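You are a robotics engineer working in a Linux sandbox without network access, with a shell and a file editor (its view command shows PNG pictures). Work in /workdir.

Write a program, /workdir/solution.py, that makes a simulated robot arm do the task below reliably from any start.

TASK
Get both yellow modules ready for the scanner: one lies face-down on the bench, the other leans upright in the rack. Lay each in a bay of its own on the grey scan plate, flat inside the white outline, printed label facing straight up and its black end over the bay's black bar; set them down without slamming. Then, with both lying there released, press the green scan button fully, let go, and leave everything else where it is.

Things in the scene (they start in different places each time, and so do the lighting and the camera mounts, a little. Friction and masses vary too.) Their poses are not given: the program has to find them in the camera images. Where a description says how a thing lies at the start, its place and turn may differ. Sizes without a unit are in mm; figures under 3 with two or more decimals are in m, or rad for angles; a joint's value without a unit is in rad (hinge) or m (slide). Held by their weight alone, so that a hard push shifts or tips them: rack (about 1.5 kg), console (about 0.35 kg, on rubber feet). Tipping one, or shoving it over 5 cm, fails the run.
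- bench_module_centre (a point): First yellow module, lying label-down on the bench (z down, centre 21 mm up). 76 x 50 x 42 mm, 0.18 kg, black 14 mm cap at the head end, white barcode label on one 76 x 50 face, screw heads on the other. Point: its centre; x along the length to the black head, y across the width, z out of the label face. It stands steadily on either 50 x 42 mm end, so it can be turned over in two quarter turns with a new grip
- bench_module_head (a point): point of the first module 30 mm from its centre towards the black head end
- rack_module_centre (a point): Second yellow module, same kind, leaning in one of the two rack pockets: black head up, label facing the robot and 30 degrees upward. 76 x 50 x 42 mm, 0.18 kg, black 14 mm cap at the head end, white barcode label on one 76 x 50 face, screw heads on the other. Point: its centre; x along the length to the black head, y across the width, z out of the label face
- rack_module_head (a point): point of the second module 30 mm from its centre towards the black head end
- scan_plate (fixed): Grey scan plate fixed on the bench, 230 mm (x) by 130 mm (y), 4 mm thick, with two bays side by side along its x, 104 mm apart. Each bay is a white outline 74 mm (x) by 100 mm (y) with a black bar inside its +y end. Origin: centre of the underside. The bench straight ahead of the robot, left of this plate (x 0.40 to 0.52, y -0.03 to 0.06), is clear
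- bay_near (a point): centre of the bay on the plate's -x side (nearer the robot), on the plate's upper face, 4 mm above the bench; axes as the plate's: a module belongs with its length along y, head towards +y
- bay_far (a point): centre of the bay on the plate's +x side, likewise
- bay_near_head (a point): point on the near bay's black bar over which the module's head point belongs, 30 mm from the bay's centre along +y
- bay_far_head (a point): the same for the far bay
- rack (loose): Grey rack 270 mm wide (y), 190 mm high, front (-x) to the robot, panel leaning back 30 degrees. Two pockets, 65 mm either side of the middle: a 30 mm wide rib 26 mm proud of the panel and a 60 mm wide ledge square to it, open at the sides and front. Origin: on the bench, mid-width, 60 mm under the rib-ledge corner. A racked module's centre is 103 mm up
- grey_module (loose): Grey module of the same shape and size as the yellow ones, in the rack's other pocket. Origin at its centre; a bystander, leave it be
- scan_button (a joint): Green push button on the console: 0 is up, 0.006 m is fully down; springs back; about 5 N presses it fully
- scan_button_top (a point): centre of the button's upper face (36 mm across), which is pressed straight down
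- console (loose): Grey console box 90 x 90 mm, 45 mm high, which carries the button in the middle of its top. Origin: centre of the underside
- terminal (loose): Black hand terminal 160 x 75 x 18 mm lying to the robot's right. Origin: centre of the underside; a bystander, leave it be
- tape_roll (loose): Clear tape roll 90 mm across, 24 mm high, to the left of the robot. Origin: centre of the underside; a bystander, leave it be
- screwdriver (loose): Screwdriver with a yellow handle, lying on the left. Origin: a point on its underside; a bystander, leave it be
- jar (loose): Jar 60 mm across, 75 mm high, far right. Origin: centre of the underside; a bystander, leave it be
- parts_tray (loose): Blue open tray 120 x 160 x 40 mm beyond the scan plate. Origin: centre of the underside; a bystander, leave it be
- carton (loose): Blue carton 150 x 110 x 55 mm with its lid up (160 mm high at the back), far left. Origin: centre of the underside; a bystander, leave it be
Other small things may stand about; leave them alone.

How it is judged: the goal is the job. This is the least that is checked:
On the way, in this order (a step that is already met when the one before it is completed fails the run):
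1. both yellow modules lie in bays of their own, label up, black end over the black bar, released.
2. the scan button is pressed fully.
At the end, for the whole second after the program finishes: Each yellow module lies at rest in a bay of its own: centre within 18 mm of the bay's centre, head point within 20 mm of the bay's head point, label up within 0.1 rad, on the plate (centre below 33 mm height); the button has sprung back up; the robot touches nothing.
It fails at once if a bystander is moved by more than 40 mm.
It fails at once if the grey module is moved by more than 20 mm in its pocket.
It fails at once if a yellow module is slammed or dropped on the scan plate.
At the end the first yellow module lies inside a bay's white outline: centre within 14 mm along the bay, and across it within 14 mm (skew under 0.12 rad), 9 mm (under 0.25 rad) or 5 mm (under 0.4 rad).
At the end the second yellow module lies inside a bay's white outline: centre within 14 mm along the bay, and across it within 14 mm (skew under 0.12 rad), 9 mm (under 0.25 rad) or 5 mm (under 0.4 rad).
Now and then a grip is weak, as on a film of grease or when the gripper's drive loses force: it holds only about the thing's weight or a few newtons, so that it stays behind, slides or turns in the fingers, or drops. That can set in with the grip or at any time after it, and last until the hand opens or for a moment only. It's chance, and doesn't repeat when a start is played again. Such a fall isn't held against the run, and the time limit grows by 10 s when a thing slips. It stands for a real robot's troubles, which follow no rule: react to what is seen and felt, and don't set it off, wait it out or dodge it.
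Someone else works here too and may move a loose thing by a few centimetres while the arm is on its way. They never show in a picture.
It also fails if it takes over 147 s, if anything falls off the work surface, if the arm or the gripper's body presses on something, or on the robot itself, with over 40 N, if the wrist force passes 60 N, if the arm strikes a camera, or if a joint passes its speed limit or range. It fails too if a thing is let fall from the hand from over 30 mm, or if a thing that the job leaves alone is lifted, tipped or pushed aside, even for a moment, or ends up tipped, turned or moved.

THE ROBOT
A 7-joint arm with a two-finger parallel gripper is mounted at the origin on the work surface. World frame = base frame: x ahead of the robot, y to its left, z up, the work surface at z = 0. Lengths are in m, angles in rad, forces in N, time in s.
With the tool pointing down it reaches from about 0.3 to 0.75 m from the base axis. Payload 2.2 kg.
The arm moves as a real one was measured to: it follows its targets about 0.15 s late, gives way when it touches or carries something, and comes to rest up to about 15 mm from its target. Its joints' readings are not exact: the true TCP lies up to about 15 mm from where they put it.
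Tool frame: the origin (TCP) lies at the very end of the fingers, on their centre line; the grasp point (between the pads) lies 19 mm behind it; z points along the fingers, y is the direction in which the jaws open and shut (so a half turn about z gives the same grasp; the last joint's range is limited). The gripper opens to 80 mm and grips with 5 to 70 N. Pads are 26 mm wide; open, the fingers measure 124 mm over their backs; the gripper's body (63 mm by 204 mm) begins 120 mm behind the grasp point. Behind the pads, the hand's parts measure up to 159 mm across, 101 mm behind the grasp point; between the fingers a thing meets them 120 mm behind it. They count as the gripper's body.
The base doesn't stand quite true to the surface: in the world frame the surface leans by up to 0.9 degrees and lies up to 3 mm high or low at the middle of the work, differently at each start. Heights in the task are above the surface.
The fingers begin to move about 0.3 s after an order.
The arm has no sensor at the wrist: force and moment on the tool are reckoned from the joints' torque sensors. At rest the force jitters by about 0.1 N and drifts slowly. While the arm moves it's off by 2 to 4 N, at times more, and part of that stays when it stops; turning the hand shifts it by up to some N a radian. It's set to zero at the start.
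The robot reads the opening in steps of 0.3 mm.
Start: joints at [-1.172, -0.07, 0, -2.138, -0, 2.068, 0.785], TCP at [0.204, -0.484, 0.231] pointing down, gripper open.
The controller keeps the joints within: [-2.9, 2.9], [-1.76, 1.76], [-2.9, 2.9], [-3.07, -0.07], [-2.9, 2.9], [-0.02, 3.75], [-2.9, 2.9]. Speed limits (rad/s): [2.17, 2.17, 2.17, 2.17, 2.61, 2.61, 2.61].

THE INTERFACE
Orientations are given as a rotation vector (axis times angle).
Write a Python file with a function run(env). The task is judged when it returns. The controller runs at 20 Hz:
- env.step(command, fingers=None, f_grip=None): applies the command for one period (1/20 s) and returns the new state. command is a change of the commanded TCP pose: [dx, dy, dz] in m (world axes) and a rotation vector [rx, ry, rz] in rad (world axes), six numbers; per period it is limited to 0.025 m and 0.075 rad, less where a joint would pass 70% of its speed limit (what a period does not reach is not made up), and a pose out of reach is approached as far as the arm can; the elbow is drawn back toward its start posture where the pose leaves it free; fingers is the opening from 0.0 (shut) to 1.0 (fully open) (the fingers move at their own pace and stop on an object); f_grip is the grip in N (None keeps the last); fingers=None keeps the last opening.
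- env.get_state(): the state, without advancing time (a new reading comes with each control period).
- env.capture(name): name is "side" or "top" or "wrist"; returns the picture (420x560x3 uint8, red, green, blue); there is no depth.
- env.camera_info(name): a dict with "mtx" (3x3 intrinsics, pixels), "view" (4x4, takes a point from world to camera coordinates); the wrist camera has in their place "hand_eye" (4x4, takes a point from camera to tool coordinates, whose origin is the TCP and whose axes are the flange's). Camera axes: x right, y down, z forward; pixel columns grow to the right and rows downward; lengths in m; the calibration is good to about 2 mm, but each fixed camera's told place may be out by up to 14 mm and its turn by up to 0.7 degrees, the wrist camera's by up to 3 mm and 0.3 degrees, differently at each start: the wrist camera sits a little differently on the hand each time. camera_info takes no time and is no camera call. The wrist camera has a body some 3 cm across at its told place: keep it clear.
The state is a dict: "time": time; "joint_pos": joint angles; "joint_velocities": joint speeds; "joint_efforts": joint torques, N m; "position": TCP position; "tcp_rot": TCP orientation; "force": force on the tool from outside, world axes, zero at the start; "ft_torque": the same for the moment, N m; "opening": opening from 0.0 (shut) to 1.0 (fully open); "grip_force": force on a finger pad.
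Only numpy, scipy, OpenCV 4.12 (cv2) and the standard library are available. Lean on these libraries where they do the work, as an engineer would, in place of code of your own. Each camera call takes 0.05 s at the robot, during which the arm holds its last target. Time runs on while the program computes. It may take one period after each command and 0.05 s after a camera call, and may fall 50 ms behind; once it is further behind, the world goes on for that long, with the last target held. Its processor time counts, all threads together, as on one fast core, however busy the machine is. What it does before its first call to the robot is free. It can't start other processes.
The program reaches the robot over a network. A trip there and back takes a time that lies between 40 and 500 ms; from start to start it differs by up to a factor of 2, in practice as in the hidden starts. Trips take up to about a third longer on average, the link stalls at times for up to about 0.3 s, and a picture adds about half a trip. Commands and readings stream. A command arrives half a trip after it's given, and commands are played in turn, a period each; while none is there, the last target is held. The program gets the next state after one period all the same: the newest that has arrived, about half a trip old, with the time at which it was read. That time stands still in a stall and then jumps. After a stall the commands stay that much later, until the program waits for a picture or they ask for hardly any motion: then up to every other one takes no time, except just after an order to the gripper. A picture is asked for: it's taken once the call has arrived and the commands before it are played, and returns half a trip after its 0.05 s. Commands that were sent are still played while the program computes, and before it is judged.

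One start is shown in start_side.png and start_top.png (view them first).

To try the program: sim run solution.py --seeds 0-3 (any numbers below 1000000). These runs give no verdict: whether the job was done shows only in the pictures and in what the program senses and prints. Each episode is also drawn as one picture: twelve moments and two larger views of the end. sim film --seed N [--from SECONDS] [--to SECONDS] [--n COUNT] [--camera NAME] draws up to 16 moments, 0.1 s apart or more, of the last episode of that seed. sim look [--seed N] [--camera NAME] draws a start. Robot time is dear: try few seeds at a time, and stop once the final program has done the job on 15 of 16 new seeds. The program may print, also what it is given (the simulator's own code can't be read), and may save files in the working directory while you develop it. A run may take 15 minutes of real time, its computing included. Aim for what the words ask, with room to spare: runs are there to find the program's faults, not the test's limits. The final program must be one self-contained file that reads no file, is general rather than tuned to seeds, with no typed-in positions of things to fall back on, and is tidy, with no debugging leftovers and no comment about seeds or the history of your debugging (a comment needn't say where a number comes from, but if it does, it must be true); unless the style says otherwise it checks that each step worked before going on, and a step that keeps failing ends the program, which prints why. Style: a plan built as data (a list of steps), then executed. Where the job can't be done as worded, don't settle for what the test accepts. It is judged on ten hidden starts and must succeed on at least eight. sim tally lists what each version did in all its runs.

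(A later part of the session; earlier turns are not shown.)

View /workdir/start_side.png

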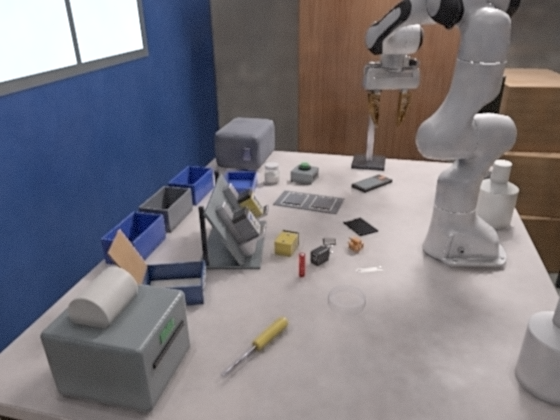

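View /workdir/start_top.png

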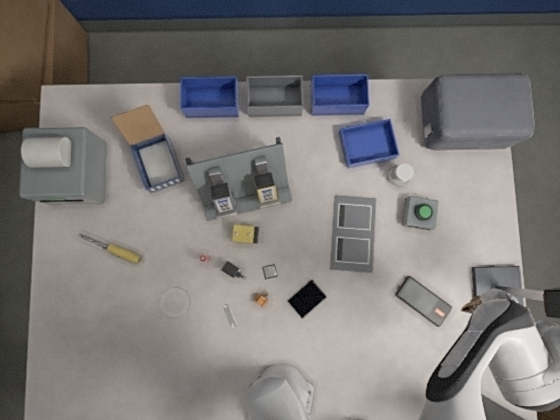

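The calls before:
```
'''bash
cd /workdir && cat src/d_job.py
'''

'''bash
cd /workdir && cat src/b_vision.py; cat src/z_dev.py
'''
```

```text

# ---------------------------------------------------------------- the arm

CREEP_SPEED = 0.02
TOUCH_FORCE = 4.0


class Arm:
    """Streams poses to the controller, with an allowance for the joints' errors. The readings
    arrive late and the arm rests a little off its target, so fine moves start from rest."""

    def __init__(self, env):
        self.env = env
        self.state = env.get_state()
        self.sent = self.pose()                          # the target, less the allowance
        self.joints = self.state["joint_pos"] + JOINT_OFFSETS        # predicted for that target
        self.directions = np.zeros(7)                    # in which they last turned
        self.allowance = allowance(self.joints, self.directions)
        self.opening = MAX_OPENING
        self.held_width = None
        self.trips = []                                  # network round trips, s

    def pose(self):
        return link_frames(self.state["joint_pos"] + JOINT_OFFSETS)[7]

    def width(self):
        return self.state["opening"] * MAX_OPENING

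    def velocity(self):
        return jacobian(link_frames(self.state["joint_pos"]))[:3] @ self.state["joint_velocities"]

    def lag(self):
        """Periods from giving a command to reading its effect."""
        return round((np.median(self.trips) + 0.2) / PERIOD)

    def send(self, tool):
        motion = twist(self.sent, tool)
        change = joint_change(self.joints, motion, PERIOD)
        self.joints += change
        self.directions = np.clip(self.directions + np.clip(change / 0.001, -0.5, 0.5), -1, 1)
        before, self.allowance = self.allowance, allowance(self.joints, self.directions)
        self.state = self.env.step(motion + self.allowance - before,
                                   fingers=self.opening / MAX_OPENING, f_grip=GRIP_FORCE)
        self.sent = tool
        if self.held_width and self.width() < self.held_width - 0.01:
            self.held_width = None
            raise StepFailed("the module slipped out of the fingers")

    def wait(self, periods):
        for _ in range(periods):
            self.send(self.sent)

    def wait_until(self, condition, seconds):
        for _ in range(round(seconds / PERIOD)):
            if condition():
                return True
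            self.wait(1)
        return False

    def settle(self):
        self.wait(self.lag())
        self.wait_until(lambda: np.linalg.norm(self.velocity()) < 0.008, 1.0)

    def follow(self, route, force_limit=25.0):
        """Run along a route, slower where a joint would near its speed limit. On meeting
        something, back off the way the arm came."""
        def at(index):
            return tool_pose([np.interp(index, range(len(route)), column) for column in route.T])

        unloaded = np.array(self.state["force"])
        trail, index = [self.sent], 0.0
        while index < len(route) - 1:
            change = joint_change(self.joints, twist(self.sent, at(index + 1)), PERIOD)
            index += 1 / np.clip(np.max(abs(change) / (0.5 * SPEED_LIMITS * PERIOD)), 1, 5)
            trail.append(at(index))
            self.send(trail[-1])
            unloaded += 0.02 * (self.state["force"] - unloaded)
            if np.linalg.norm(self.state["force"] - unloaded) > force_limit:
                for tool in trail[::-1][1:self.lag() + 5]:
                    self.send(tool)
                raise StepFailed("the hand met something")

    def corrected(self, tool):
        """The waypoint to send so that the arm, now at rest, ends up at a pose."""
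        return waypoint(tool) + waypoint(self.sent) - waypoint(self.pose())

    def descend(self, tool, speed=0.1):
        """From rest, line up over a pose and go straight down to it."""
        first, last = waypoint(self.sent), self.corrected(tool)
        lined_up = last.copy()
        lined_up[2] = first[2] - min(0.015, (first[2] - last[2]) / 2)
        self.follow(trajectory([first, lined_up, last], speed, ramp=6), force_limit=14)

    def rise(self, height):
        self.follow(trajectory([waypoint(self.sent), waypoint(raised(self.sent, height))], 0.1))

    def creep(self, tool, depth, force):
        """From rest, line up over a pose and creep down, to at most some depth below it, until
        something stops the tool and pushes back with a force. Returns whether anything did."""
        first, last = waypoint(self.sent), self.corrected(raised(tool, -depth))
        unloaded, stride, felt = self.state["force"][2], CREEP_SPEED * PERIOD, 0
        for period in range(1, round((first[2] - last[2]) / stride) + 2 * self.lag()):
            point = first + (last - first) * min(period / 5, 1)
            point[2] = max(first[2] - period * stride, last[2])
            self.send(tool_pose(point))
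            push = self.state["force"][2] - unloaded
            stopped = period > self.lag() and self.velocity()[2] > -0.4 * CREEP_SPEED
            felt = felt + 1 if push > (force if stopped else force + 6) else 0
            if felt == 2:
                return True
        return False

    def touch_down(self, tool, depth):
        """Creep down until a surface is felt, then take back all but 2 mm of the push."""
        droop = self.sent[2, 3] - self.pose()[2, 3]
        if not self.creep(tool, depth, TOUCH_FORCE):
            raise StepFailed("no surface was felt under the module")
        excess = max(self.pose()[2, 3] + droop - self.sent[2, 3] - 0.002, 0)
        for _ in range(4):
            self.send(raised(self.sent, excess / 4))

    def grip(self, width):
        self.opening = 0.0
        closed = self.wait_until(lambda: self.state["grip_force"] > 0.7 * GRIP_FORCE
                                 or self.width() < width - 0.01, 2.2)
        if not closed or abs(self.width() - width) > 0.006:
            raise StepFailed(f"the grip is wrong: {1000 * self.width():.0f} mm wide, "
                             f"{self.state['grip_force']:.0f} N")
        self.held_width = width

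    def open(self, opening):
        self.opening, self.held_width = opening, None
        if not self.wait_until(lambda: self.width() > opening - 0.01, 3.0):
            raise StepFailed("the fingers don't open")

    def picture(self, name):
        before = self.env.get_state()["time"]
        image = self.env.capture(name)
        self.state = self.env.get_state()
        self.trips.append(np.clip((self.state["time"] - before - PERIOD) / 1.5, 0.05, 0.7))
        return image

    def look_with(self, fixed_camera):
        info = self.env.camera_info(fixed_camera)
        return View(self.picture(fixed_camera), info["mtx"], np.linalg.inv(info["view"]))

    def wrist_camera(self, tool):
        """The arguments for a Camera, were the tool at a pose."""
        info = self.env.camera_info("wrist")
        finger = FINGER_OUTLINE + (0, self.width() / 2, 0)
        return (info["mtx"], tool @ info["hand_eye"],
                [transform(tool, finger * (1, side, 1)) for side in (1, -1)])

    def look(self):
        """The wrist camera's view, once the arm has come to rest."""
        self.wait(7)
        image = self.picture("wrist")
        self.joints = self.state["joint_pos"] + JOINT_OFFSETS
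        if not alike(self.pose(), self.sent, 0.015, 4):      # the controller cut a move short
            self.sent = self.pose()
        return View(image, *self.wrist_camera(self.pose()))


# ---------------------------------------------------------------- the job

RACK_MODULE, BENCH_MODULE = "rack module", "bench module"
ANY_RESTING = yawed(RESTING_FACES, range(0, 360, 15))
FACE_DOWN = yawed([LABEL_DOWN], range(0, 360, 15))
ANY_RACKED = yawed([RACKED], range(-45, 46, 15))
AHEAD = np.array([*CLEAR_PATCH.mean(0), 0])          # the middle of the work
PRESS_FORCE = 9.0
MOST_FAILURES = 4                                    # of one step in a row
# Each try of a step looks from a place of its own.
VIEW_SHIFTS = np.array([(0, 0, 0), (-0.03, 0.03, 0.02), (0.02, -0.03, 0.03), (0, 0, 0.06)])


def is_racked(module):
    return 0.6 < module[2, 0] < 0.95


def bay_of(module, plate):
    """The bay in whose outline a module lies flat, label up and head over the bar, or None."""
    for bay in BAY_X:
        offset = np.linalg.inv(bay_pose(plate, bay)) @ module
        corners = transform(offset, box_corners(MODULE_HALF))
        inside = (np.abs(corners[:, :2]) < BAY_HALF[::-1] - 0.002).all()
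        if inside and offset[0, 0] > 0.98 and offset[2, 2] > np.cos(0.1):
            return bay
    return None


def fallen(module, floor):
    """Where a module would lie had it dropped straight down onto its lowest face."""
    rotation = max(ANY_RESTING, key=lambda resting: np.trace(resting.T @ module[:3, :3]))
    return pose(rotation, (*module[:2, 3], floor + half_height(rotation)))


def vantage(point, height, yaw=None):
    """A tool pose from which the wrist camera sees a point clear of the fingers."""
    rotation = turn("z", np.arctan2(point[1], point[0]) if yaw is None else yaw)
    return pose(rotation @ DOWN, point + rotation @ (-0.03, 0, height))


class Job:
    """What is known of the scene, the plan that follows from it, and the steps' actions."""

    def __init__(self, env):
        self.arm = Arm(env)
        self.surveys = ["survey_bench", "survey_plate", "survey_rack"]       # still to be made
        self.top_view = self.plate = self.button = self.rack = self.grey_module = None
        self.top_error = np.zeros(3)         # from the top camera's places to the arm's
        self.clutter = np.zeros((0, 3))
        self.modules = {}                    # name: pose when last seen
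        self.bays = {}                       # name: bay, once it lies there
        self.lost = None                     # name of a module that isn't where it was
        self.held = self.held_with = None    # name and grip of the module in the hand
        self.blind_grips = []                # from which the module to pick couldn't be seen
        self.failures = Counter()            # step: how often in a row it has failed
        self.upset = self.done = False       # upset: the last step failed

    def make_plan(self):
        """The steps still to do, as far as they can be told from what is known."""
        if self.upset:
            return [Step("clear_up")]
        if self.surveys:
            return [Step(survey) for survey in self.surveys]
        if self.lost:
            return [Step("search", self.lost)]
        names = sorted((name for name in (RACK_MODULE, BENCH_MODULE) if name not in self.bays),
                       key=lambda name: name != self.held)
        free = [bay for bay in BAY_X if bay not in self.bays.values()]
        options = [self.plan_transfers(names, bays) for bays in itertools.permutations(free)]
        steps, cost = min(options, key=lambda option: option[1])
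        if not np.isfinite(cost):
            self.lost = None if self.held else names[0]          # have another look at it
            raise StepFailed("there is no way to a bay that keeps the hand clear")
        return steps + [Step("inspect"), Step("press")]

    def plan_transfers(self, names, bays):
        steps, total, modules = [], 0.0, dict(self.modules)
        for name, bay in zip(names, bays):
            module = modules.pop(name)
            moves, cost = plan_moves(name, module, self.held_with if name == self.held else None,
                                     bay, self.plate, self.obstacles(modules.values()),
                                     self.blind_grips if name == names[0] else [])
            if moves is None:
                return [], np.inf
            steps, total = steps + moves, total + cost
            modules[name] = bay_pose(self.plate, bay)
        return steps, total

    # What is where.

    def floor(self):
        return self.plate[2, 3] - PLATE_THICKNESS

    def obstacles(self, modules):
        points = [self.clutter] + [transform(module, MODULE_POINTS) for module in modules]
        points.append(self.button + box_points((-0.05, -0.05, -0.04), (0.05, 0.05, 0), 0.02))
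        if self.rack is not None:
            points += [rack_points(self.rack), transform(self.grey_module, MODULE_POINTS)]
        return np.vstack(points)

    def others(self, name):
        return [module for other, module in self.modules.items() if other != name]

    def held_pose(self):
        return self.arm.pose() @ np.linalg.inv(self.held_with)

    def held_cost(self, target):
        """What it would cost to leave the module in the hand at a pose."""
        return hand_cost(target, self.held_with, self.obstacles(self.others(self.held)))

    def modules_in(self, view, near=AHEAD, within=0.55, expected=None):
        """The modules in a view, however they lie."""
        heights = np.concatenate([half_height(ANY_RESTING), [RACK_MODULE_HEIGHT] * len(ANY_RACKED)])
        return find_modules(view, np.concatenate([ANY_RESTING, ANY_RACKED]),
                            self.floor() + heights, near, within, expected)

    def see_module(self, view, name):
        """Find a module again near where it was; failing that it counts as lost."""
        expected = self.modules[name]
        found = self.modules_in(view, expected[:3, 3], 0.07, expected)
        if not found:
            self.lost = name
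            raise StepFailed("the module isn't where it was")
        module = self.modules[name] = nearest_first(found, expected)[0]
        if is_racked(module):
            self.rack, self.grey_module = find_rack(view, module) or (self.rack, self.grey_module)
        return module

    def see_before_grip(self, step):
        """Look at the module to be picked. If it doesn't show, the next plan shuns this grip."""
        self.blind_grips.append(step.grip)
        module = self.see_module(self.arm.look(), step.module)
        self.blind_grips.pop()
        return module

    def see_held(self, view):
        """Measure the grip on the module in the hand: "firm", "slid" or "unclear"."""
        expected = np.linalg.inv(self.held_with)
        rotations = turn("y", np.radians(np.arange(0, 360, 10))) @ expected[:3, :3]
        found = find_modules(view.relative_to(self.arm.pose()), rotations, expected[2, 3],
                             expected[:3, 3], 0.05, expected, in_hand=True)
        if not found:
            return "unclear"
        self.held_with = np.linalg.inv(found[0])
        return "firm" if alike(found[0], expected, 0.007, 7) else "slid"

    def see_plate(self, view, within=0.025):
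        """Refresh the plate's pose, and that of the modules on it. Returns whether it showed."""
        modules = list(self.modules.values())
        if self.held:
            modules = self.others(self.held) + [self.held_pose()]
        plate = fit_plate(view, self.plate, modules, within)
        if plate is not None:
            self.plate = plate
            self.modules.update({name: bay_pose(plate, bay) for name, bay in self.bays.items()})
        return plate is not None

    def see_bay(self, view, name):
        """Note and return the bay, if any, in which a module just seen in a view lies properly."""
        if alike(self.modules[name], self.plate, 0.1):
            self.see_plate(view, within=0.012)
        if bay := bay_of(self.modules[name], self.plate):
            self.bays[name] = bay
        return bay

    def view_shift(self, step):
        return VIEW_SHIFTS[self.failures[str(step)]]

    def travel(self, tool):
        arm, obstacles = self.arm, self.obstacles(self.others(self.held))
        arm.follow(plan_route(arm.joints, arm.sent, tool, obstacles,
                              arm.held_width or MAX_OPENING, self.held_with))

    def look_at_plate(self, step, within):
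        yaw = np.arctan(self.plate[1, 0] / self.plate[0, 0])
        self.travel(vantage(self.plate[:3, 3] + self.view_shift(step), 0.17, yaw))
        view = self.arm.look()
        if not self.see_plate(view, within):
            raise StepFailed("the wrist camera doesn't show the bays")
        return view

    def over_bay(self, target):
        """Tool poses over a bay; first those from which most of its outline shows past the
        module in the hand."""
        hover = raised(target @ self.held_with, hover_height(target))
        others = self.others(self.held)
        obstacles = self.obstacles(others)

        def merit(tool):
            camera = Camera(*self.arm.wrist_camera(tool))
            shown = camera.open_pixels(others + [tool @ np.linalg.inv(self.held_with)])
            shown = cv2.erode(shown, np.ones((25, 5)))       # the hand won't be exactly there
            lines = np.bincount(open_bay_lines(camera, shown, self.plate)[2], minlength=2)
            gap = hand_gap(tool, obstacles, self.arm.held_width, self.held_with)
            return min(gap, 0.025), min(*lines, 15)

        return sorted((shifted(hover, along * target[:3, 0])
                       for along in (0, -0.015, 0.015, -0.03, 0.03, -0.045, 0.045)),
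                      key=merit, reverse=True)

    # The steps.

    def survey_bench(self, _):
        view = self.top_view = self.arm.look_with("top")
        self.plate = search_plate(view)
        buttons = find_button(view, BUTTON_HEIGHT)
        modules = find_modules(view, FACE_DOWN, MODULE_HALF[2], AHEAD, 0.55)
        if self.plate is None or not buttons or not modules:
            raise StepFailed("the top camera doesn't show plate, button and bench module")
        self.button, self.modules[BENCH_MODULE] = buttons[0], modules[0]
        self.surveys.pop(0)

    def survey_plate(self, step):
        rough = self.plate
        self.look_at_plate(step, within=0.045)
        self.top_error = self.plate[:3, 3] - rough[:3, 3]
        self.button = self.button + self.top_error
        self.modules[BENCH_MODULE] = shifted(self.modules[BENCH_MODULE], self.top_error)
        self.surveys.pop(0)

    def survey_rack(self, _):
        height = self.floor() + RACK_MODULE_HEIGHT
        for x, y in ((0, 0.03), (-0.05, -0.03), (0.08, 0.08)):
            self.travel(pose(turn("y", -0.35) @ DOWN, AHEAD + (x, y, self.floor() + 0.28)))
            view = self.arm.look()
            racked = find_modules(view, ANY_RACKED, height, AHEAD + (0, 0, height), 0.4)
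            if racked := [module for module in racked if find_rack(view, module)]:
                break
        else:
            raise StepFailed("the wrist camera doesn't show the rack's two modules")
        self.modules[RACK_MODULE] = racked[0]
        self.rack, self.grey_module = find_rack(view, racked[0])
        known = [rack_points(self.rack), transform(self.plate, box_corners([*PLATE_HALF, 0]))]
        known += [transform(module, box_corners(MODULE_HALF + 0.004))
                  for module in self.modules.values()]
        self.clutter = self.top_error + clutter_points(
            self.top_view, [points - self.top_error for points in known])
        rough = self.modules[BENCH_MODULE]
        closer = find_modules(view, FACE_DOWN, rough[2, 3], rough[:3, 3], 0.06, rough)
        self.modules[BENCH_MODULE] = closer[0] if closer else rough
        self.surveys.pop(0)

    def clear_up(self, _):
        """After a failed step, leave the hand lifted, and holding its module or nothing."""
        arm = self.arm
        if self.held and not arm.held_width:
            self.modules[self.held] = fallen(self.held_pose(), self.floor())
            self.lost, self.held, self.held_with = self.held, None, None
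        elif not self.held and arm.opening == 0 and arm.width() > 0.01:
            arm.open(MAX_OPENING)
        if self.plate is not None:
            arm.rise(max(self.floor() + 0.1 - arm.sent[2, 3], 0.01))
        self.upset = False

    def search(self, step):
        """Look for a lost module where it should have fallen, where the fixed cameras hint,
        and round about, which also takes the arm out of those cameras' way."""
        def unknown(modules):
            for other in self.others(step.module):
                nearest = nearest_first(modules, other)
                modules = nearest[1:] if nearest and alike(nearest[0], other, 0.06) else nearest
            return nearest_first(modules, last)

        def guesses():
            for offset in ((0, 0, 0), (-0.1, -0.12, 0), (-0.1, 0.12, 0), (0.06, 0, 0)):
                yield shifted(last, offset)
                for camera in ("top", "side"):
                    yield from unknown(self.modules_in(self.arm.look_with(camera)))[:1]

        last = self.modules[step.module]
        self.arm.opening = MAX_OPENING
        for guess in guesses():
            reach = np.linalg.norm(guess[:2, 3])
            place = np.array([*guess[:2, 3] * np.clip(reach, 0.38, 0.65) / reach, self.floor()])
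            self.travel(vantage(place, 0.23))
            view = self.arm.look()
            if found := (unknown(self.modules_in(view))
                         or unknown(self.modules_in(view, guess[:3, 3], 0.06, guess))):
                self.modules[step.module], self.lost = found[0], None
                self.see_bay(view, step.module)
                return
        raise StepFailed("the module is nowhere to be seen")

    def pick(self, step):
        arm, name, grip = self.arm, step.module, step.grip
        planned = self.modules[name]
        arm.opening = best_opening(planned, grip, self.obstacles(self.others(name)))[0]
        hover = raised(planned @ grip, hover_height(planned))
        self.travel(raised(hover, self.view_shift(step)[2]))
        module = self.see_before_grip(step)
        costs = [hand_cost(m, grip, self.obstacles(self.others(name))) for m in (planned, module)]
        if not alike(module, planned, 0.03, 15) or costs[1] > costs[0] + ONE_STEP / 2:
            raise StepFailed("the module lies otherwise than planned")

        arm.descend(raised(module @ grip, 0.008))
        closer = self.see_before_grip(step)
        if not alike(closer, module, 0.012, 10):
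            raise StepFailed("the module has moved")
        arm.descend(closer @ grip, speed=0.05)
        arm.grip(grip_width(grip))
        self.blind_grips.clear()
        # The pads square and centre the module across the jaws; the rest stays as it lay.
        x, _, z = transform(np.linalg.inv(arm.pose()), closer[:3, 3])
        self.held, self.held_with = name, np.linalg.inv(pose(grip[:3, :3].T, (x, 0, z)))

        arm.rise(hover_height(closer))
        if self.see_held(arm.look()) == "slid":
            if self.held_cost(closer) > 2 * ONE_STEP:
                raise StepFailed("the module turned in the fingers")
            self.set_down(closer, gap=0.012)
            self.see_module(arm.look(), name)
            raise StepFailed("the module slid in the fingers, so it was put back")

    def put(self, step):
        arm, name, in_bay = self.arm, step.module, step.place in BAY_X
        target = bay_pose(self.plate, step.place) if in_bay else step.pose
        for attempt in range(3):
            self.travel(self.over_bay(target)[attempt] if in_bay else
                        raised(target @ self.held_with, hover_height(target)))
            view = arm.look()
            hold = self.see_held(view)
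            measured = in_bay and self.see_plate(view)
            if measured:
                target = bay_pose(self.plate, step.place)
            if hold == "slid" and self.held_cost(target) > 2 * ONE_STEP:
                raise StepFailed("the module turned in the fingers")
            if hold == "firm" and measured == in_bay:
                break
        self.set_down(target, gap=0.01 if measured and hold == "firm" else 0.018)

        view = arm.look()
        module = self.see_module(view, name)
        if in_bay and self.see_bay(view, name) != step.place:
            raise StepFailed("the module isn't lying properly in its bay")
        if not alike(module, target, 0.03, 15):
            raise StepFailed("the module isn't standing as it was set down")

    def set_down(self, target, gap):
        """Lower the held module to a gap above a pose, feel for the surface, let go and lift."""
        arm, tool = self.arm, target @ self.held_with
        opening = best_opening(target, self.held_with, self.obstacles(self.others(self.held)))[0]
        arm.descend(raised(tool, gap), speed=0.08)
        arm.settle()
        arm.touch_down(tool, gap + 0.012)
        self.modules[self.held] = self.held_pose()
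        self.held = self.held_with = None
        arm.open(opening)
        arm.rise(hover_height(target))

    def inspect(self, step):
        self.arm.opening = MAX_OPENING
        view = self.look_at_plate(step, within=0.025)
        for name, bay in list(self.bays.items()):
            del self.bays[name]
            module = self.see_module(view, name)
            if bay_of(module, self.plate) != bay:
                raise StepFailed(f"the {name} isn't lying properly in its bay")
            self.bays[name] = bay
            offset = np.linalg.inv(bay_pose(self.plate, bay)) @ module
            print(f"{name}: in the {bay}, {1000 * offset[0, 3]:+.1f} mm along, "
                  f"{1000 * offset[1, 3]:+.1f} mm across, {offset[1, 0]:+.3f} rad skew")

    def press(self, step):
        arm = self.arm
        arm.opening = 0.0
        for _ in range(3):
            self.travel(vantage(self.button + self.view_shift(step), 0.06))
            found = find_button(arm.look(), self.button[2])
            if not found:
                raise StepFailed("the wrist camera doesn't show the button")
            before, self.button = self.button, found[1]
            if np.linalg.norm(self.button - before) < 0.02:
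                break
        tool = pose(vantage(self.button, 0)[:3, :3], self.button)
        arm.descend(raised(tool, 0.016))
        arm.settle()
        unloaded = arm.state["force"][2]
        felt = arm.creep(tool, 0.035, PRESS_FORCE)
        arm.settle()
        force, tip = arm.state["force"][2] - unloaded, arm.pose()[:3, 3] - self.button
        arm.rise(0.08)
        on_button = np.linalg.norm(tip[:2]) < 0.01 and abs(tip[2] + BUTTON_TRAVEL) < 0.014
        if not (felt and on_button and force > PRESS_FORCE):
            raise StepFailed(f"the button didn't go down as it should ({force:.0f} N)")
        arm.settle()
        print(f"button: pressed to its stop with {force:.0f} N, and let go")
        self.done = True


def run(env):
    job = Job(env)
    while not job.done:
        step = Step("plan")
        try:
            for step in job.make_plan():
                print(f"{job.arm.state['time']:5.1f} s  {step}")
                getattr(job, step.action)(step)
                job.failures[str(step)] = 0
        except StepFailed as failure:
            job.failures[str(step)] += 1
            job.upset = True
            print(f"{job.arm.state['time']:5.1f} s  {step} failed: {failure}")
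            if job.failures[str(step)] >= MOST_FAILURES:
                print(f"Giving up: '{step}' keeps failing: {failure}")
                return
    print(f"{job.arm.state['time']:5.1f} s  done")
```

```text

# ---------------------------------------------------------------- vision

FINGER_OUTLINE = np.array([(x, y, z) for x in (-0.013, 0.013) for y, z in
                           [(0, 0), (0.038, -0.085), (0.04, -0.15), (0, -0.15)]])


class Camera:
    """A camera at some pose, and the part of its picture that the fingers cover."""

    def __init__(self, mtx, frame, finger_hulls=()):
        self.mtx, self.frame = mtx, frame
        self.fingers = self.mask(finger_hulls, margin=6)

    def relative_to(self, frame):
        camera = copy.copy(self)
        camera.frame = np.linalg.inv(frame) @ self.frame
        return camera

    def project(self, points):
        rays = (np.asarray(points) - self.frame[:3, 3]) @ self.frame[:3, :3] @ self.mtx.T
        return rays[..., :2] / np.maximum(rays[..., 2:], 1e-3)

    def cast(self, pixels, height):
        """The points at a height that the pixels show."""
        pixels = np.asarray(pixels, float)
        rays = np.concatenate([pixels, np.ones_like(pixels[..., :1])], -1)
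        rays = rays @ (self.frame[:3, :3] @ np.linalg.inv(self.mtx)).T
        return self.frame[:3, 3] + rays * ((height - self.frame[2, 3]) / rays[..., 2])[..., None]

    def pixels_per_metre(self, point):
        return self.mtx[0, 0] / max((point - self.frame[:3, 3]) @ self.frame[:3, 2], 0.05)

    def mask(self, hulls, margin):
        """The pixels that the convex hulls of some point sets cover."""
        mask = np.zeros((420, 560), np.uint8)
        for points in hulls:
            hull = cv2.convexHull(self.project(points).round().astype(np.int32))
            cv2.fillConvexPoly(mask, hull, 1)
            cv2.polylines(mask, [hull], True, 1, 2 * margin)
        return mask > 0

    def open_pixels(self, modules):
        """1 where the bench shows past the fingers and some modules, 0 elsewhere."""
        hulls = [transform(module, box_corners(MODULE_HALF)) for module in modules]
        covered = self.fingers | self.mask(hulls, margin=4)
        return np.pad(~covered[3:-3, 3:-3], 3).astype(np.float32)


class View(Camera):
    """A camera's picture, reduced to the colour channels that the searches use."""

    def __init__(self, image, *camera):
        super().__init__(*camera)
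        some = image[::6, ::6].reshape(-1, 3) + 1.0
        greys = some[(some.min(1) > 0.72 * some.max(1)) & (some.max(1) > 50)]
        white = np.median(greys / greys.mean(1, keepdims=True), 0) * np.percentile(greys, 70)
        self.rgb = cv2.GaussianBlur(image / white.astype(np.float32), (0, 0), 0.7)
        red, green, blue = cv2.split(self.rgb)
        self.grey = (red + green + blue) / 3
        # Yellow is measured so that grey and the fingers' brown both come out as zero.
        brown = self.fingers & (red - green > 0.04)
        ratio = np.median((green - blue)[brown] / (red - green)[brown]) if brown.any() else 1.1
        self.yellow = green - blue - 1.08 * ratio * np.maximum(red - green, 0)
        chroma = (red + green) / 2 - blue - 1.5 * np.maximum(green - red, 0)
        self.boosted = np.minimum(3 * self.yellow, chroma)       # for yellows close to that brown
        self.yellowness = self.boosted / (0.8 * np.maximum(red, green) + 0.3)
        self.blueness = (blue - np.maximum(red, green)) / (blue + 0.1)
        self.greenness = (green - np.maximum(red, blue)) / (green + 0.1)


def sample(image, pixels):
    pixels = np.asarray(pixels, np.float32)
    return cv2.remap(image.astype(np.float32, copy=False), pixels[..., 0], pixels[..., 1],
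                     cv2.INTER_LINEAR, borderMode=cv2.BORDER_REPLICATE)


def blobs(mask, least_area):
    """The pixels (column, row) of each connected patch, largest first."""
    count, labels, stats, _ = cv2.connectedComponentsWithStats(mask.astype(np.uint8))
    order = sorted(range(1, count), key=lambda i: -stats[i, cv2.CC_STAT_AREA])
    return [cv2.findNonZero((labels == i).astype(np.uint8))[:, 0]
            for i in order if stats[i, cv2.CC_STAT_AREA] >= least_area]


def line_samples(corners, spacing):
    """Points along a closed polygon, with each one's direction and the number of its side."""
    for side, (a, b) in enumerate(zip(corners, np.roll(corners, -1, 0))):
        length = np.linalg.norm(b - a)
        count = max(round(length / spacing), 1)
        for share in (np.arange(count) + 1) / (count + 1):
            yield a + share * (b - a), (b - a) / length, side


def fit_lines(view, guess, spread, visible_lines, respond):
    """Refine a pose so that a model's lines fall on the picture's.

    visible_lines(pose) gives points and directions in the model's frame, and a tag for each;
    respond(pixels, tags) rates the pixels on a cut across each line; spread is how far the
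    guess may be out (x, y, z and turns about them). Returns the pose, the share of points
    that it matches, and their tags.
    """
    def moved(change):
        rotation = cv2.Rodrigues(change[3:] * spread[3:])[0]
        return pose(rotation @ guess[:3, :3], guess[:3, 3] + change[:3] * spread[:3])

    change = np.zeros(6)
    for metres, trust in ((0.009, 8), (0.005, 3), (0.002, 1)):       # trust: in the guess
        reach = 1 + max(round(metres * view.pixels_per_metre(guess[:3, 3])), 1)
        frame = moved(change)
        points, directions, tags = visible_lines(frame)
        if len(points) < 12:
            return guess, 0.0, tags[:0]
        pixels = view.project(transform(frame, points))
        along = view.project(transform(frame, points + 1e-3 * directions)) - pixels
        along /= np.linalg.norm(along, axis=1, keepdims=True) + 1e-9
        across = along[:, ::-1] * (-1, 1)
        offsets = np.arange(-reach - 1, reach + 1.01, 0.5)
        cuts = pixels[:, None] + offsets[:, None] * across[:, None]
        response = sum(respond(cuts + step * along[:, None], tags) for step in (-1.5, 0, 1.5)) / 3
        peaks = response * (response >= cv2.dilate(response, np.ones((1, 5))))
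        peak = np.argmax((peaks * np.exp(-0.5 * (offsets / reach) ** 2))[:, 2:-2], 1) + 2
        left, top, right = (response[np.arange(len(peak)), peak + i] for i in (-1, 0, 1))
        found = (top > 1) & (top >= left) & (top >= right)
        if found.sum() < 12:
            return guess, 0.0, tags[:0]
        offset = offsets[peak] + 0.25 * (right - left) / np.maximum(2 * top - left - right, 1e-6)
        goal = ((pixels * across).sum(1) + offset)[found]

        def misses(change, points=points[found], across=across[found], goal=goal):
            return (view.project(transform(moved(change), points)) * across).sum(1) - goal

        def residuals(change, softness=reach / 4, trust=trust):
            miss = misses(change)
            return np.concatenate([miss / (1 + (miss / softness) ** 2) ** 0.35, trust * change])

        change = least_squares(residuals, change, method="lm", ftol=1e-3, xtol=1e-3).x
    matched = tags[found][np.abs(misses(change)) < 1.5]
    return moved(change), len(matched) / len(points), matched


YELLOW, BLACK, WHITE, BLUE, CAP_END = range(5)
PAINT_WEIGHTS = np.array([1, 0.6, 0.6, 2, 0.6], np.float32)


def module_skin():
    """Patches of a module's surface: centres, normals scaled by area, and paint."""
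    counts, rows = np.array([11, 7, 6]), []
    size = 2 * MODULE_HALF / counts
    for axis, side in itertools.product(range(3), (1, -1)):
        axes = [(np.arange(n) + 0.5) * s - h for n, s, h in zip(counts, size, MODULE_HALF)]
        axes[axis] = [side * MODULE_HALF[axis]]
        for point in grid(*axes):
            paint = CAP_END if (axis, side) == (0, 1) else BLACK if point[0] > CAP_X else YELLOW
            for colour, (low, high, half) in ((WHITE, LABEL), (BLUE, BLUE_BAR)):
                if (axis, side) == (2, 1) and low < point[0] < high and abs(point[1]) < half:
                    paint = colour
            rows.append((point, side * np.eye(3)[axis] * size.prod() / size[axis], paint))
    return [np.array(column) for column in zip(*rows)]


def module_outline():
    """Points on the borders of a module's paint: place, direction (paint to its left), normal
    of its face, normal of the face that continues the same paint (or zero), and paint."""
    rows = []
    length, width, depth = MODULE_HALF
    parts = [(YELLOW, (-length, -width, -depth), (CAP_X, width, depth), (1, 0, 0)),
             (BLACK, (CAP_X, -width, -depth), (length, width, depth), (-1, 0, 0))]
    for (paint, low, high, joint), axis, side in itertools.product(parts, range(3), (1, -1)):
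        centre, half = np.add(high, low) / 2, np.subtract(high, low) / 2
        normal, u, v = np.roll(np.eye(3), -axis, 0) * [[side], [1], [side]]
        if np.allclose(normal, joint):
            continue
        corners = centre + half * np.array([normal + u - v, normal + u + v,
                                            normal - u + v, normal - u - v])
        for point, direction, i in line_samples(corners, 0.005):
            beyond = (u, v, -u, -v)[i]
            at_joint = np.allclose(beyond, joint)
            label_at_rim = paint == YELLOW and normal[2] > 0 and beyond[0] < 0
            if not label_at_rim and not (at_joint and paint == BLACK):
                rows.append((point, direction, normal, 0 * beyond if at_joint else beyond, paint))
    for paint, (low, high, half) in ((WHITE, LABEL), (BLUE, BLUE_BAR)):
        corners = np.array([(low, -half, depth), (high, -half, depth),
                            (high, half, depth), (low, half, depth)])
        rows += [(point, direction, (0, 0, 1), (0, 0, 0), paint)
                 for point, direction, i in line_samples(corners, 0.005) if i < 3]
    return [np.array(column) for column in zip(*rows)]


SKIN = module_skin()
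OUTLINE = module_outline()
# How far a first guess may be out: along x, y and z, and turned about them.
RESTING_SPREAD = np.array([0.03, 0.03, 0.008, 0.02, 0.02, 0.5])
PLATE_SPREAD = np.array([0.03, 0.03, 0.008, 0.01, 0.01, 0.05])
HELD_SPREAD = np.array([0.02, 0.005, 0.02, 0.01, 0.05, 0.01])
FIRM_SPREAD = np.array([0.002, 0.002, 0.0004, 0.003, 0.003, 0.003])      # held, and not slid


class Patch:
    """A patch of a view that may show a module, against which poses are tried. For a module in
    the hand, the view is relative to the tool."""

    def __init__(self, view, pixels, in_hand):
        self.view, self.pixels, self.in_hand = view, pixels, in_hand
        columns, rows = pixels.T
        strength = view.yellowness / max(np.percentile(view.yellowness[rows, columns], 80), 0.1)
        of_nearby = view.boosted / np.maximum(cv2.dilate(view.boosted, np.ones((7, 7))), 0.01)
        yellow = np.clip(np.minimum(3.5 * strength - 0.6, 3 * of_nearby - 1), 0, 1)
        brightness = view.grey / max(np.percentile(view.grey[rows, columns], 70), 0.8)
        blue = np.clip(view.blueness / 0.15 - 0.5, 0, 1)
        black = np.clip((0.9 - brightness) / 0.45, 0, 1)
        # Where they mirror a lamp, the cap's end looks grey and the yellow nearly white.
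        cap_end = np.maximum(black, 0.5 * (1 - np.maximum(yellow, blue)))
        glare = (view.rgb.min(2) > 1.1) & (view.yellowness > 0)
        self.shown = np.pad((~view.fingers | (yellow > 0.9))[1:-1, 1:-1], 1).astype(np.float32)
        paints = np.stack([yellow, black, 1 - yellow, blue, cap_end])
        self.evidence = PAINT_WEIGHTS[:, None, None] * (2 * paints - 1) * self.shown
        self.evidence[YELLOW, glare] = np.maximum(self.evidence[YELLOW, glare], 0.3)

    def lay_out(self, rotations, centres):
        """Pixels and pixel areas of the skin's patches, for many poses at once."""
        points, normals, _ = SKIN
        points = points @ rotations.transpose(0, 2, 1) + centres[:, None]
        to_camera = self.view.frame[:3, 3] - points
        facing = np.maximum((normals @ rotations.transpose(0, 2, 1) * to_camera).sum(-1), 0)
        depth = np.maximum(-to_camera @ self.view.frame[:3, 2], 0.05)
        # Seen at a grazing angle, paint mirrors its surroundings, so it counts for less.
        facing *= np.minimum(facing / (0.4 * depth * np.linalg.norm(normals, axis=1)), 1)
        return self.view.project(points), facing * self.view.mtx[0, 0] ** 2 / depth ** 3

    def look_up(self, pixels, paint):
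        columns, rows = np.clip(pixels[..., 0], 0, 559), np.clip(pixels[..., 1], 0, 419)
        return self.evidence[paint, rows, columns]

    def guesses(self, rotations, heights):
        """For each rotation, the pose at its height that explains most pixels; best first."""
        middle = self.pixels.mean(0)
        centres = self.view.cast(np.tile(middle, (len(heights), 1)), heights)
        step = 0.007 * self.view.pixels_per_metre(centres.mean(0))
        reach = np.maximum(np.ptp(self.pixels, axis=0) / 2 - 2 * step, 4 * step)
        shifts = grid(*[np.arange(-r, r + 1, step) for r in reach]).round().astype(np.int16)
        results = []
        for rotation, height, pixels, areas in zip(rotations, heights,
                                                   *self.lay_out(rotations, centres)):
            seen = np.flatnonzero(areas)
            scores = self.look_up(pixels[seen].round().astype(np.int16) + shifts[:, None],
                                  SKIN[2][seen]) @ areas[seen]
            centre = self.view.cast(middle + shifts[np.argmax(scores)], height)
            results.append((scores.max(), pose(rotation, centre)))
        return [frame for _, frame in sorted(results, key=lambda result: -result[0])]

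    def rate(self, frame):
        """Pixels that a pose explains, and their share of the most it could explain."""
        pixels, areas = (x[0] for x in self.lay_out(frame[None, :3, :3], frame[None, :3, 3]))
        score = self.look_up(pixels.round().astype(int), SKIN[2]) @ areas
        most = PAINT_WEIGHTS[SKIN[2]] * areas
        return score, score / max(most @ sample(self.shown, pixels[None])[0], 0.7 * most.sum(), 1)

    def refine(self, guess, spread):
        def visible_lines(frame):
            points, directions, normals, beyond, paint = OUTLINE
            to_camera = transform(np.linalg.inv(frame), self.view.frame[:3, 3]) - points
            to_camera /= np.linalg.norm(to_camera, axis=1, keepdims=True)
            inward = points + 0.003 * np.cross(normals, directions)
            shown = sample(self.shown, self.view.project(transform(frame, inward))[None])[0]
            facing = (normals * to_camera).sum(1) > np.where(paint < WHITE, 0.03, 0.3)
            end_on = abs((directions * to_camera).sum(1)) > 0.95
            keep = facing & ((beyond * to_camera).sum(1) <= 0.03) & ~end_on & (shown > 0.5)
            if self.in_hand:                 # the pads bulge over the edges that they press on
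                x, y, z = transform(frame, points).T
                keep &= (x > 0.016) | (z > 0.004) | (abs(y) < 0.9 * abs(y).max())
            return points[keep], directions[keep], paint[keep]

        def respond(pixels, paint):
            to_yellow = np.gradient(sample(self.view.yellow, pixels), axis=1) / 0.003
            to_bright = np.gradient(sample(self.view.grey, pixels), axis=1) / 0.01
            off_cap = np.maximum(to_bright, -0.5 * to_bright)        # it may shine
            return np.choose(paint[:, None], [-to_yellow, off_cap, to_yellow, to_bright])

        return fit_lines(self.view, guess, spread, visible_lines, respond)[:2]

    def best_fit(self, rotations, heights, expected):
        """The quality and pose of the best fit, or None. A module turned like the expected pose
        is favoured over one that fits about as well."""
        spread = HELD_SPREAD if self.in_hand else RESTING_SPREAD
        tried = [] if expected is None else self.guesses(expected[None, :3, :3], expected[2, 3:])
        for guess in self.guesses(rotations, heights):
            if len(tried) < 4 and not any(alike(guess, other, 0.02, 17) for other in tried):
                tried.append(guess)
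        if expected is not None and alike(expected, tried[0], 0.025):
            tried.append(expected)
        fits = []
        for guess in tried:
            frame, matched = self.refine(guess, spread)
            score, quality = self.rate(frame)
            growth = np.divide(*[self.view.pixels_per_metre(f[:3, 3]) for f in (frame, guess)])
            score /= max(growth, 1) ** 2     # a fit gains nothing by coming nearer the camera
            score *= 1.08 if expected is not None and alike(guess, expected, np.inf, 1) else 1
            score *= 1 + 0.5 * matched - 0.02 * ((frame - guess)[2, 3] / spread[2]) ** 2
            # Well-matched edges make up for poor colours, the more so where a module is expected.
            surely = 0.75 if expected is not None and alike(frame, expected, 0.015, 8) else 0.9
            if matched > 0.45 and quality > np.clip(2.5 * (surely - matched), 0.05, 0.55):
                fits.append((score, quality, frame))
        return max(fits, key=lambda fit: fit[0])[1:] if fits else None


def find_modules(view, rotations, heights, near, within, expected=None, in_hand=False):
    """Poses of the yellow modules in a view, best match first.

    A module is taken to be turned like one of the rotations, with its centre at the height that
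    goes with it and within some distance of the point near. The expected pose is tried as well.
    """
    def close(fit):
        return fit and np.linalg.norm(fit[1][:3, 3] - near) < within

    if expected is not None:
        outline = view.mask([transform(expected, box_corners(MODULE_HALF))], margin=1)
        on_expected = [Patch(view, pixels, in_hand) for pixels in blobs(outline, least_area=60)]
        for patch in on_expected if in_hand else []:
            frame, matched = patch.refine(expected, FIRM_SPREAD)
            if matched > 0.6 and patch.rate(frame)[1] > 0.68:        # it hasn't slid
                return [frame]
    heights = np.broadcast_to(heights, len(rotations))
    mask = ((view.yellowness > 0.06) & ~view.fingers).astype(np.uint8)
    mask = cv2.morphologyEx(cv2.medianBlur(mask, 3), cv2.MORPH_CLOSE, np.ones((5, 5)))
    fits = [Patch(view, pixels, in_hand).best_fit(rotations, heights, expected)
            for pixels in blobs(mask, least_area=60)
            if np.percentile(view.yellowness[pixels[:, 1], pixels[:, 0]], 80) > 0.1
            and np.linalg.norm(view.cast(pixels.mean(0), near[2]) - near) < within + 0.05]
    if expected is not None and not any(map(close, fits)):       # it may show little yellow
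        fits = [patch.best_fit(expected[None, :3, :3], expected[2, 3:], expected)
                for patch in on_expected]
    modules = []
    for _, frame in sorted(filter(close, fits), key=lambda fit: -fit[0]):
        if not any(alike(frame, other, 0.035) for other in modules):
            modules.append(frame)
    return modules


def bay_outlines():
    corners = np.array([(1, -1, 0), (1, 1, 0), (-1, 1, 0), (-1, -1, 0)]) * (*BAY_HALF, 0)
    rows = [row for x in BAY_X.values() for row in line_samples(corners + (x, 0, 0), 0.004)]
    points, directions, sides = (np.array(column) for column in zip(*rows))
    return points, directions, sides % 2


BAY_LINES = bay_outlines()


def open_bay_lines(camera, open_pixels, plate):
    """The points of the bays' outlines that show, their directions, and 1 for those along x."""
    keep = sample(open_pixels, camera.project(transform(plate, BAY_LINES[0]))[None])[0] > 0.9
    return [column[keep] for column in BAY_LINES]


def search_plate(view):
    """The plate's rough pose, by matching its drawing against the rectified top picture."""
    cell, size = 0.003, 91
    to_bench = np.array([[cell, 0, 0.15], [0, cell, -0.6], [0, 0, PLATE_THICKNESS], [0, 0, 1]])
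    homography = view.mtx @ np.linalg.inv(view.frame)[:3] @ to_bench
    bench = cv2.warpPerspective(view.grey, homography, (230, 400),
                                flags=cv2.WARP_INVERSE_MAP | cv2.INTER_LINEAR)
    x, y = np.meshgrid(*[(np.arange(3 * size) - (3 * size - 1) / 2) * cell / 3] * 2)
    drawing = np.where((abs(x) < PLATE_HALF[0]) & (abs(y) < PLATE_HALF[1]), 0.6, 1.0)
    for bay_x in BAY_X.values():
        outside = np.maximum(abs(x - bay_x) - BAY_HALF[0], abs(y) - BAY_HALF[1])
        drawing[(outside < 0) & (y > 0.032)] = 0.3
        drawing[abs(outside) < 0.002] = 1.1
    drawing = cv2.resize(drawing.astype(np.float32), (size, size), interpolation=cv2.INTER_AREA)
    bench, drawing = (cv2.GaussianBlur(image, (0, 0), 0.8) - cv2.GaussianBlur(image, (0, 0), 4)
                      for image in (bench, drawing))
    matches = []
    for yaw in range(-180, 180, 4):
        turned = cv2.warpAffine(drawing, cv2.getRotationMatrix2D((size // 2,) * 2, -yaw, 1),
                                (size, size))
        _, score, _, corner = cv2.minMaxLoc(cv2.matchTemplate(bench, turned, cv2.TM_CCOEFF_NORMED))
        centre = to_bench[:3] @ (corner[0] + size // 2, corner[1] + size // 2, 1)
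        matches.append((score, pose(turn("z", np.radians(yaw)), centre)))
    score, plate = max(matches, key=lambda match: match[0])
    return plate if score > 0.4 else None


def fit_plate(view, guess, modules, within):
    """The plate's pose from the bays' white outlines, or None if too little of them shows."""
    scale = view.pixels_per_metre(guess[:3, 3])
    shown = view.open_pixels(modules)
    width = 2 * round(0.004 * scale) + 3
    ridges = cv2.morphologyEx(np.log(view.grey + 0.05), cv2.MORPH_TOPHAT, np.ones((width, width)))
    ridges = cv2.GaussianBlur(ridges, (0, 0), max(0.001 * scale, 0.5)) * shown
    pixels = view.project(transform(guess, BAY_LINES[0]))
    shifts = grid(*[np.arange(-within * scale, within * scale, 1.5)] * 2)
    scores = sample(np.minimum(cv2.GaussianBlur(ridges, (0, 0), 2), 0.2),
                    pixels + shifts[:, None]).sum(1)
    centre = view.cast(view.project(guess[:3, 3]) + shifts[np.argmax(scores)], guess[2, 3])
    plate, share, matched = fit_lines(view, pose(guess[:3, :3], centre), PLATE_SPREAD,
                                      lambda frame: open_bay_lines(view, shown, frame),
                                      lambda cuts, _: sample(ridges, cuts) / 0.07)
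    return plate if share > 0.6 and np.bincount(matched, minlength=2).min() >= 6 else None


def find_button(view, height):
    """The centre of the green button's upper face: where it would be at a height, and where
    its apparent size puts it. None if it isn't in the view."""
    for pixels in blobs(view.greenness > 0.07, least_area=40):
        green = (view.greenness * view.rgb[..., 1])[pixels[:, 1], pixels[:, 0]]
        face = view.cast(pixels[green > 0.5 * np.percentile(green, 70)], height)
        radii = 2 * np.sqrt(np.linalg.eigvalsh(np.cov(face[:, :2].T)))
        if 0.7 < BUTTON_RADIUS / radii[0] < 1.4 and radii[1] < 1.4 * radii[0]:
            centre, camera = face.mean(0), view.frame[:3, 3]
            return centre, camera + (centre - camera) * BUTTON_RADIUS / radii[0]
    return None


def find_rack(view, module):
    """The rack's pose and the grey module's, from a racked yellow module and the blue bar on
    the grey one's label in the other pocket."""
    bar = np.array([np.mean(BLUE_BAR[:2]), 0, MODULE_HALF[2]])
    facing = view.relative_to(module)
    for pixels in blobs(view.blueness > 0.2, least_area=20):
        patch = facing.cast(pixels, MODULE_HALF[2])                  # in the plane of the labels
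        middle, (height, width, _) = patch.mean(0), np.sqrt(12) * patch.std(0)
        cap, label = sample(view.grey, facing.project([middle + [(0.02, 0, 0), (-0.007, 0, 0)]]))[0]
        side = np.sign(middle[1])
        in_pocket = np.linalg.norm(middle - bar - (0, side * 2 * POCKET_Y, 0)) < 0.025
        if in_pocket and height < 0.014 and 0.02 < width < 0.036 and cap < 0.8 * label:
            bar = transform(module, bar)
            apart = view.cast(pixels.mean(0), bar[2]) - bar
            yaw = turn("z", np.arctan2(-side * apart[0], side * apart[1]))
            rack = pose(yaw, module[:3, 3] + apart / 2 - (0, 0, RACK_MODULE_HEIGHT))
            return rack, pose(yaw @ RACKED, module[:3, 3] + apart)
    return None


# ---- development logging
import pickle, time as _t, traceback
_run = run
class _Env:
    def __init__(s, env): s.e=env; s.log=[]; s.pics=[]; s.job=None; s.marks=[]
    def step(s, c, fingers=None, f_grip=None):
        st=s.e.step(c,fingers=fingers,f_grip=f_grip); s.log.append((st,s.job.arm.sent,fingers)); return st
    def get_state(s): return s.e.get_state()
    def camera_info(s,n): return s.e.camera_info(n)
    def capture(s,n):
        im=s.e.capture(n); s.pics.append([n,im,s.e.get_state(),s.e.camera_info(n),[]]); return im
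def run(env):
    E=_Env(env); g=globals()
    init=Job.__init__
    def ini(self,e): E.job=self; init(self,e)
    Job.__init__=ini
    def wrap(name):
        f=g[name]
        def w(*a,**k):
            t=_t.process_time(); r=f(*a,**k)
            E.pics[-1][4].append((name,a[0].frame,a[1:],k,r,_t.process_time()-t)); return r
        g[name]=w
    for n in('find_modules','fit_plate','find_button','find_rack'): wrap(n)
    mp=Job.make_plan
    def mk(self):
        t=_t.process_time(); r=mp(self)
        E.marks.append(('plan',self.arm.state['time'],_t.process_time()-t,[dict(s.__dict__) for s in r],{k:copy.copy(v) for k,v in self.__dict__.items() if k not in('arm','top_view')})); return r
    Job.make_plan=mk
    cr=Arm.creep
    def creep(self,tool,*a):
        i=len(E.log); r=cr(self,tool,*a); E.marks.append(('creep',i,len(E.log),tool,r)); return r
    Arm.creep=creep
    try: _run(E)
    except Exception: print(traceback.format_exc())
    finally:
        fn='/workdir/d/r_%d.pkl'%(int(_t.time()*1000)%10**9)
        try: E.capture('top')
        except BaseException: pass
        pickle.dump((E.log,E.pics,E.marks),open(fn,'wb')); print(fn,'lag',E.job.arm.lag())
```

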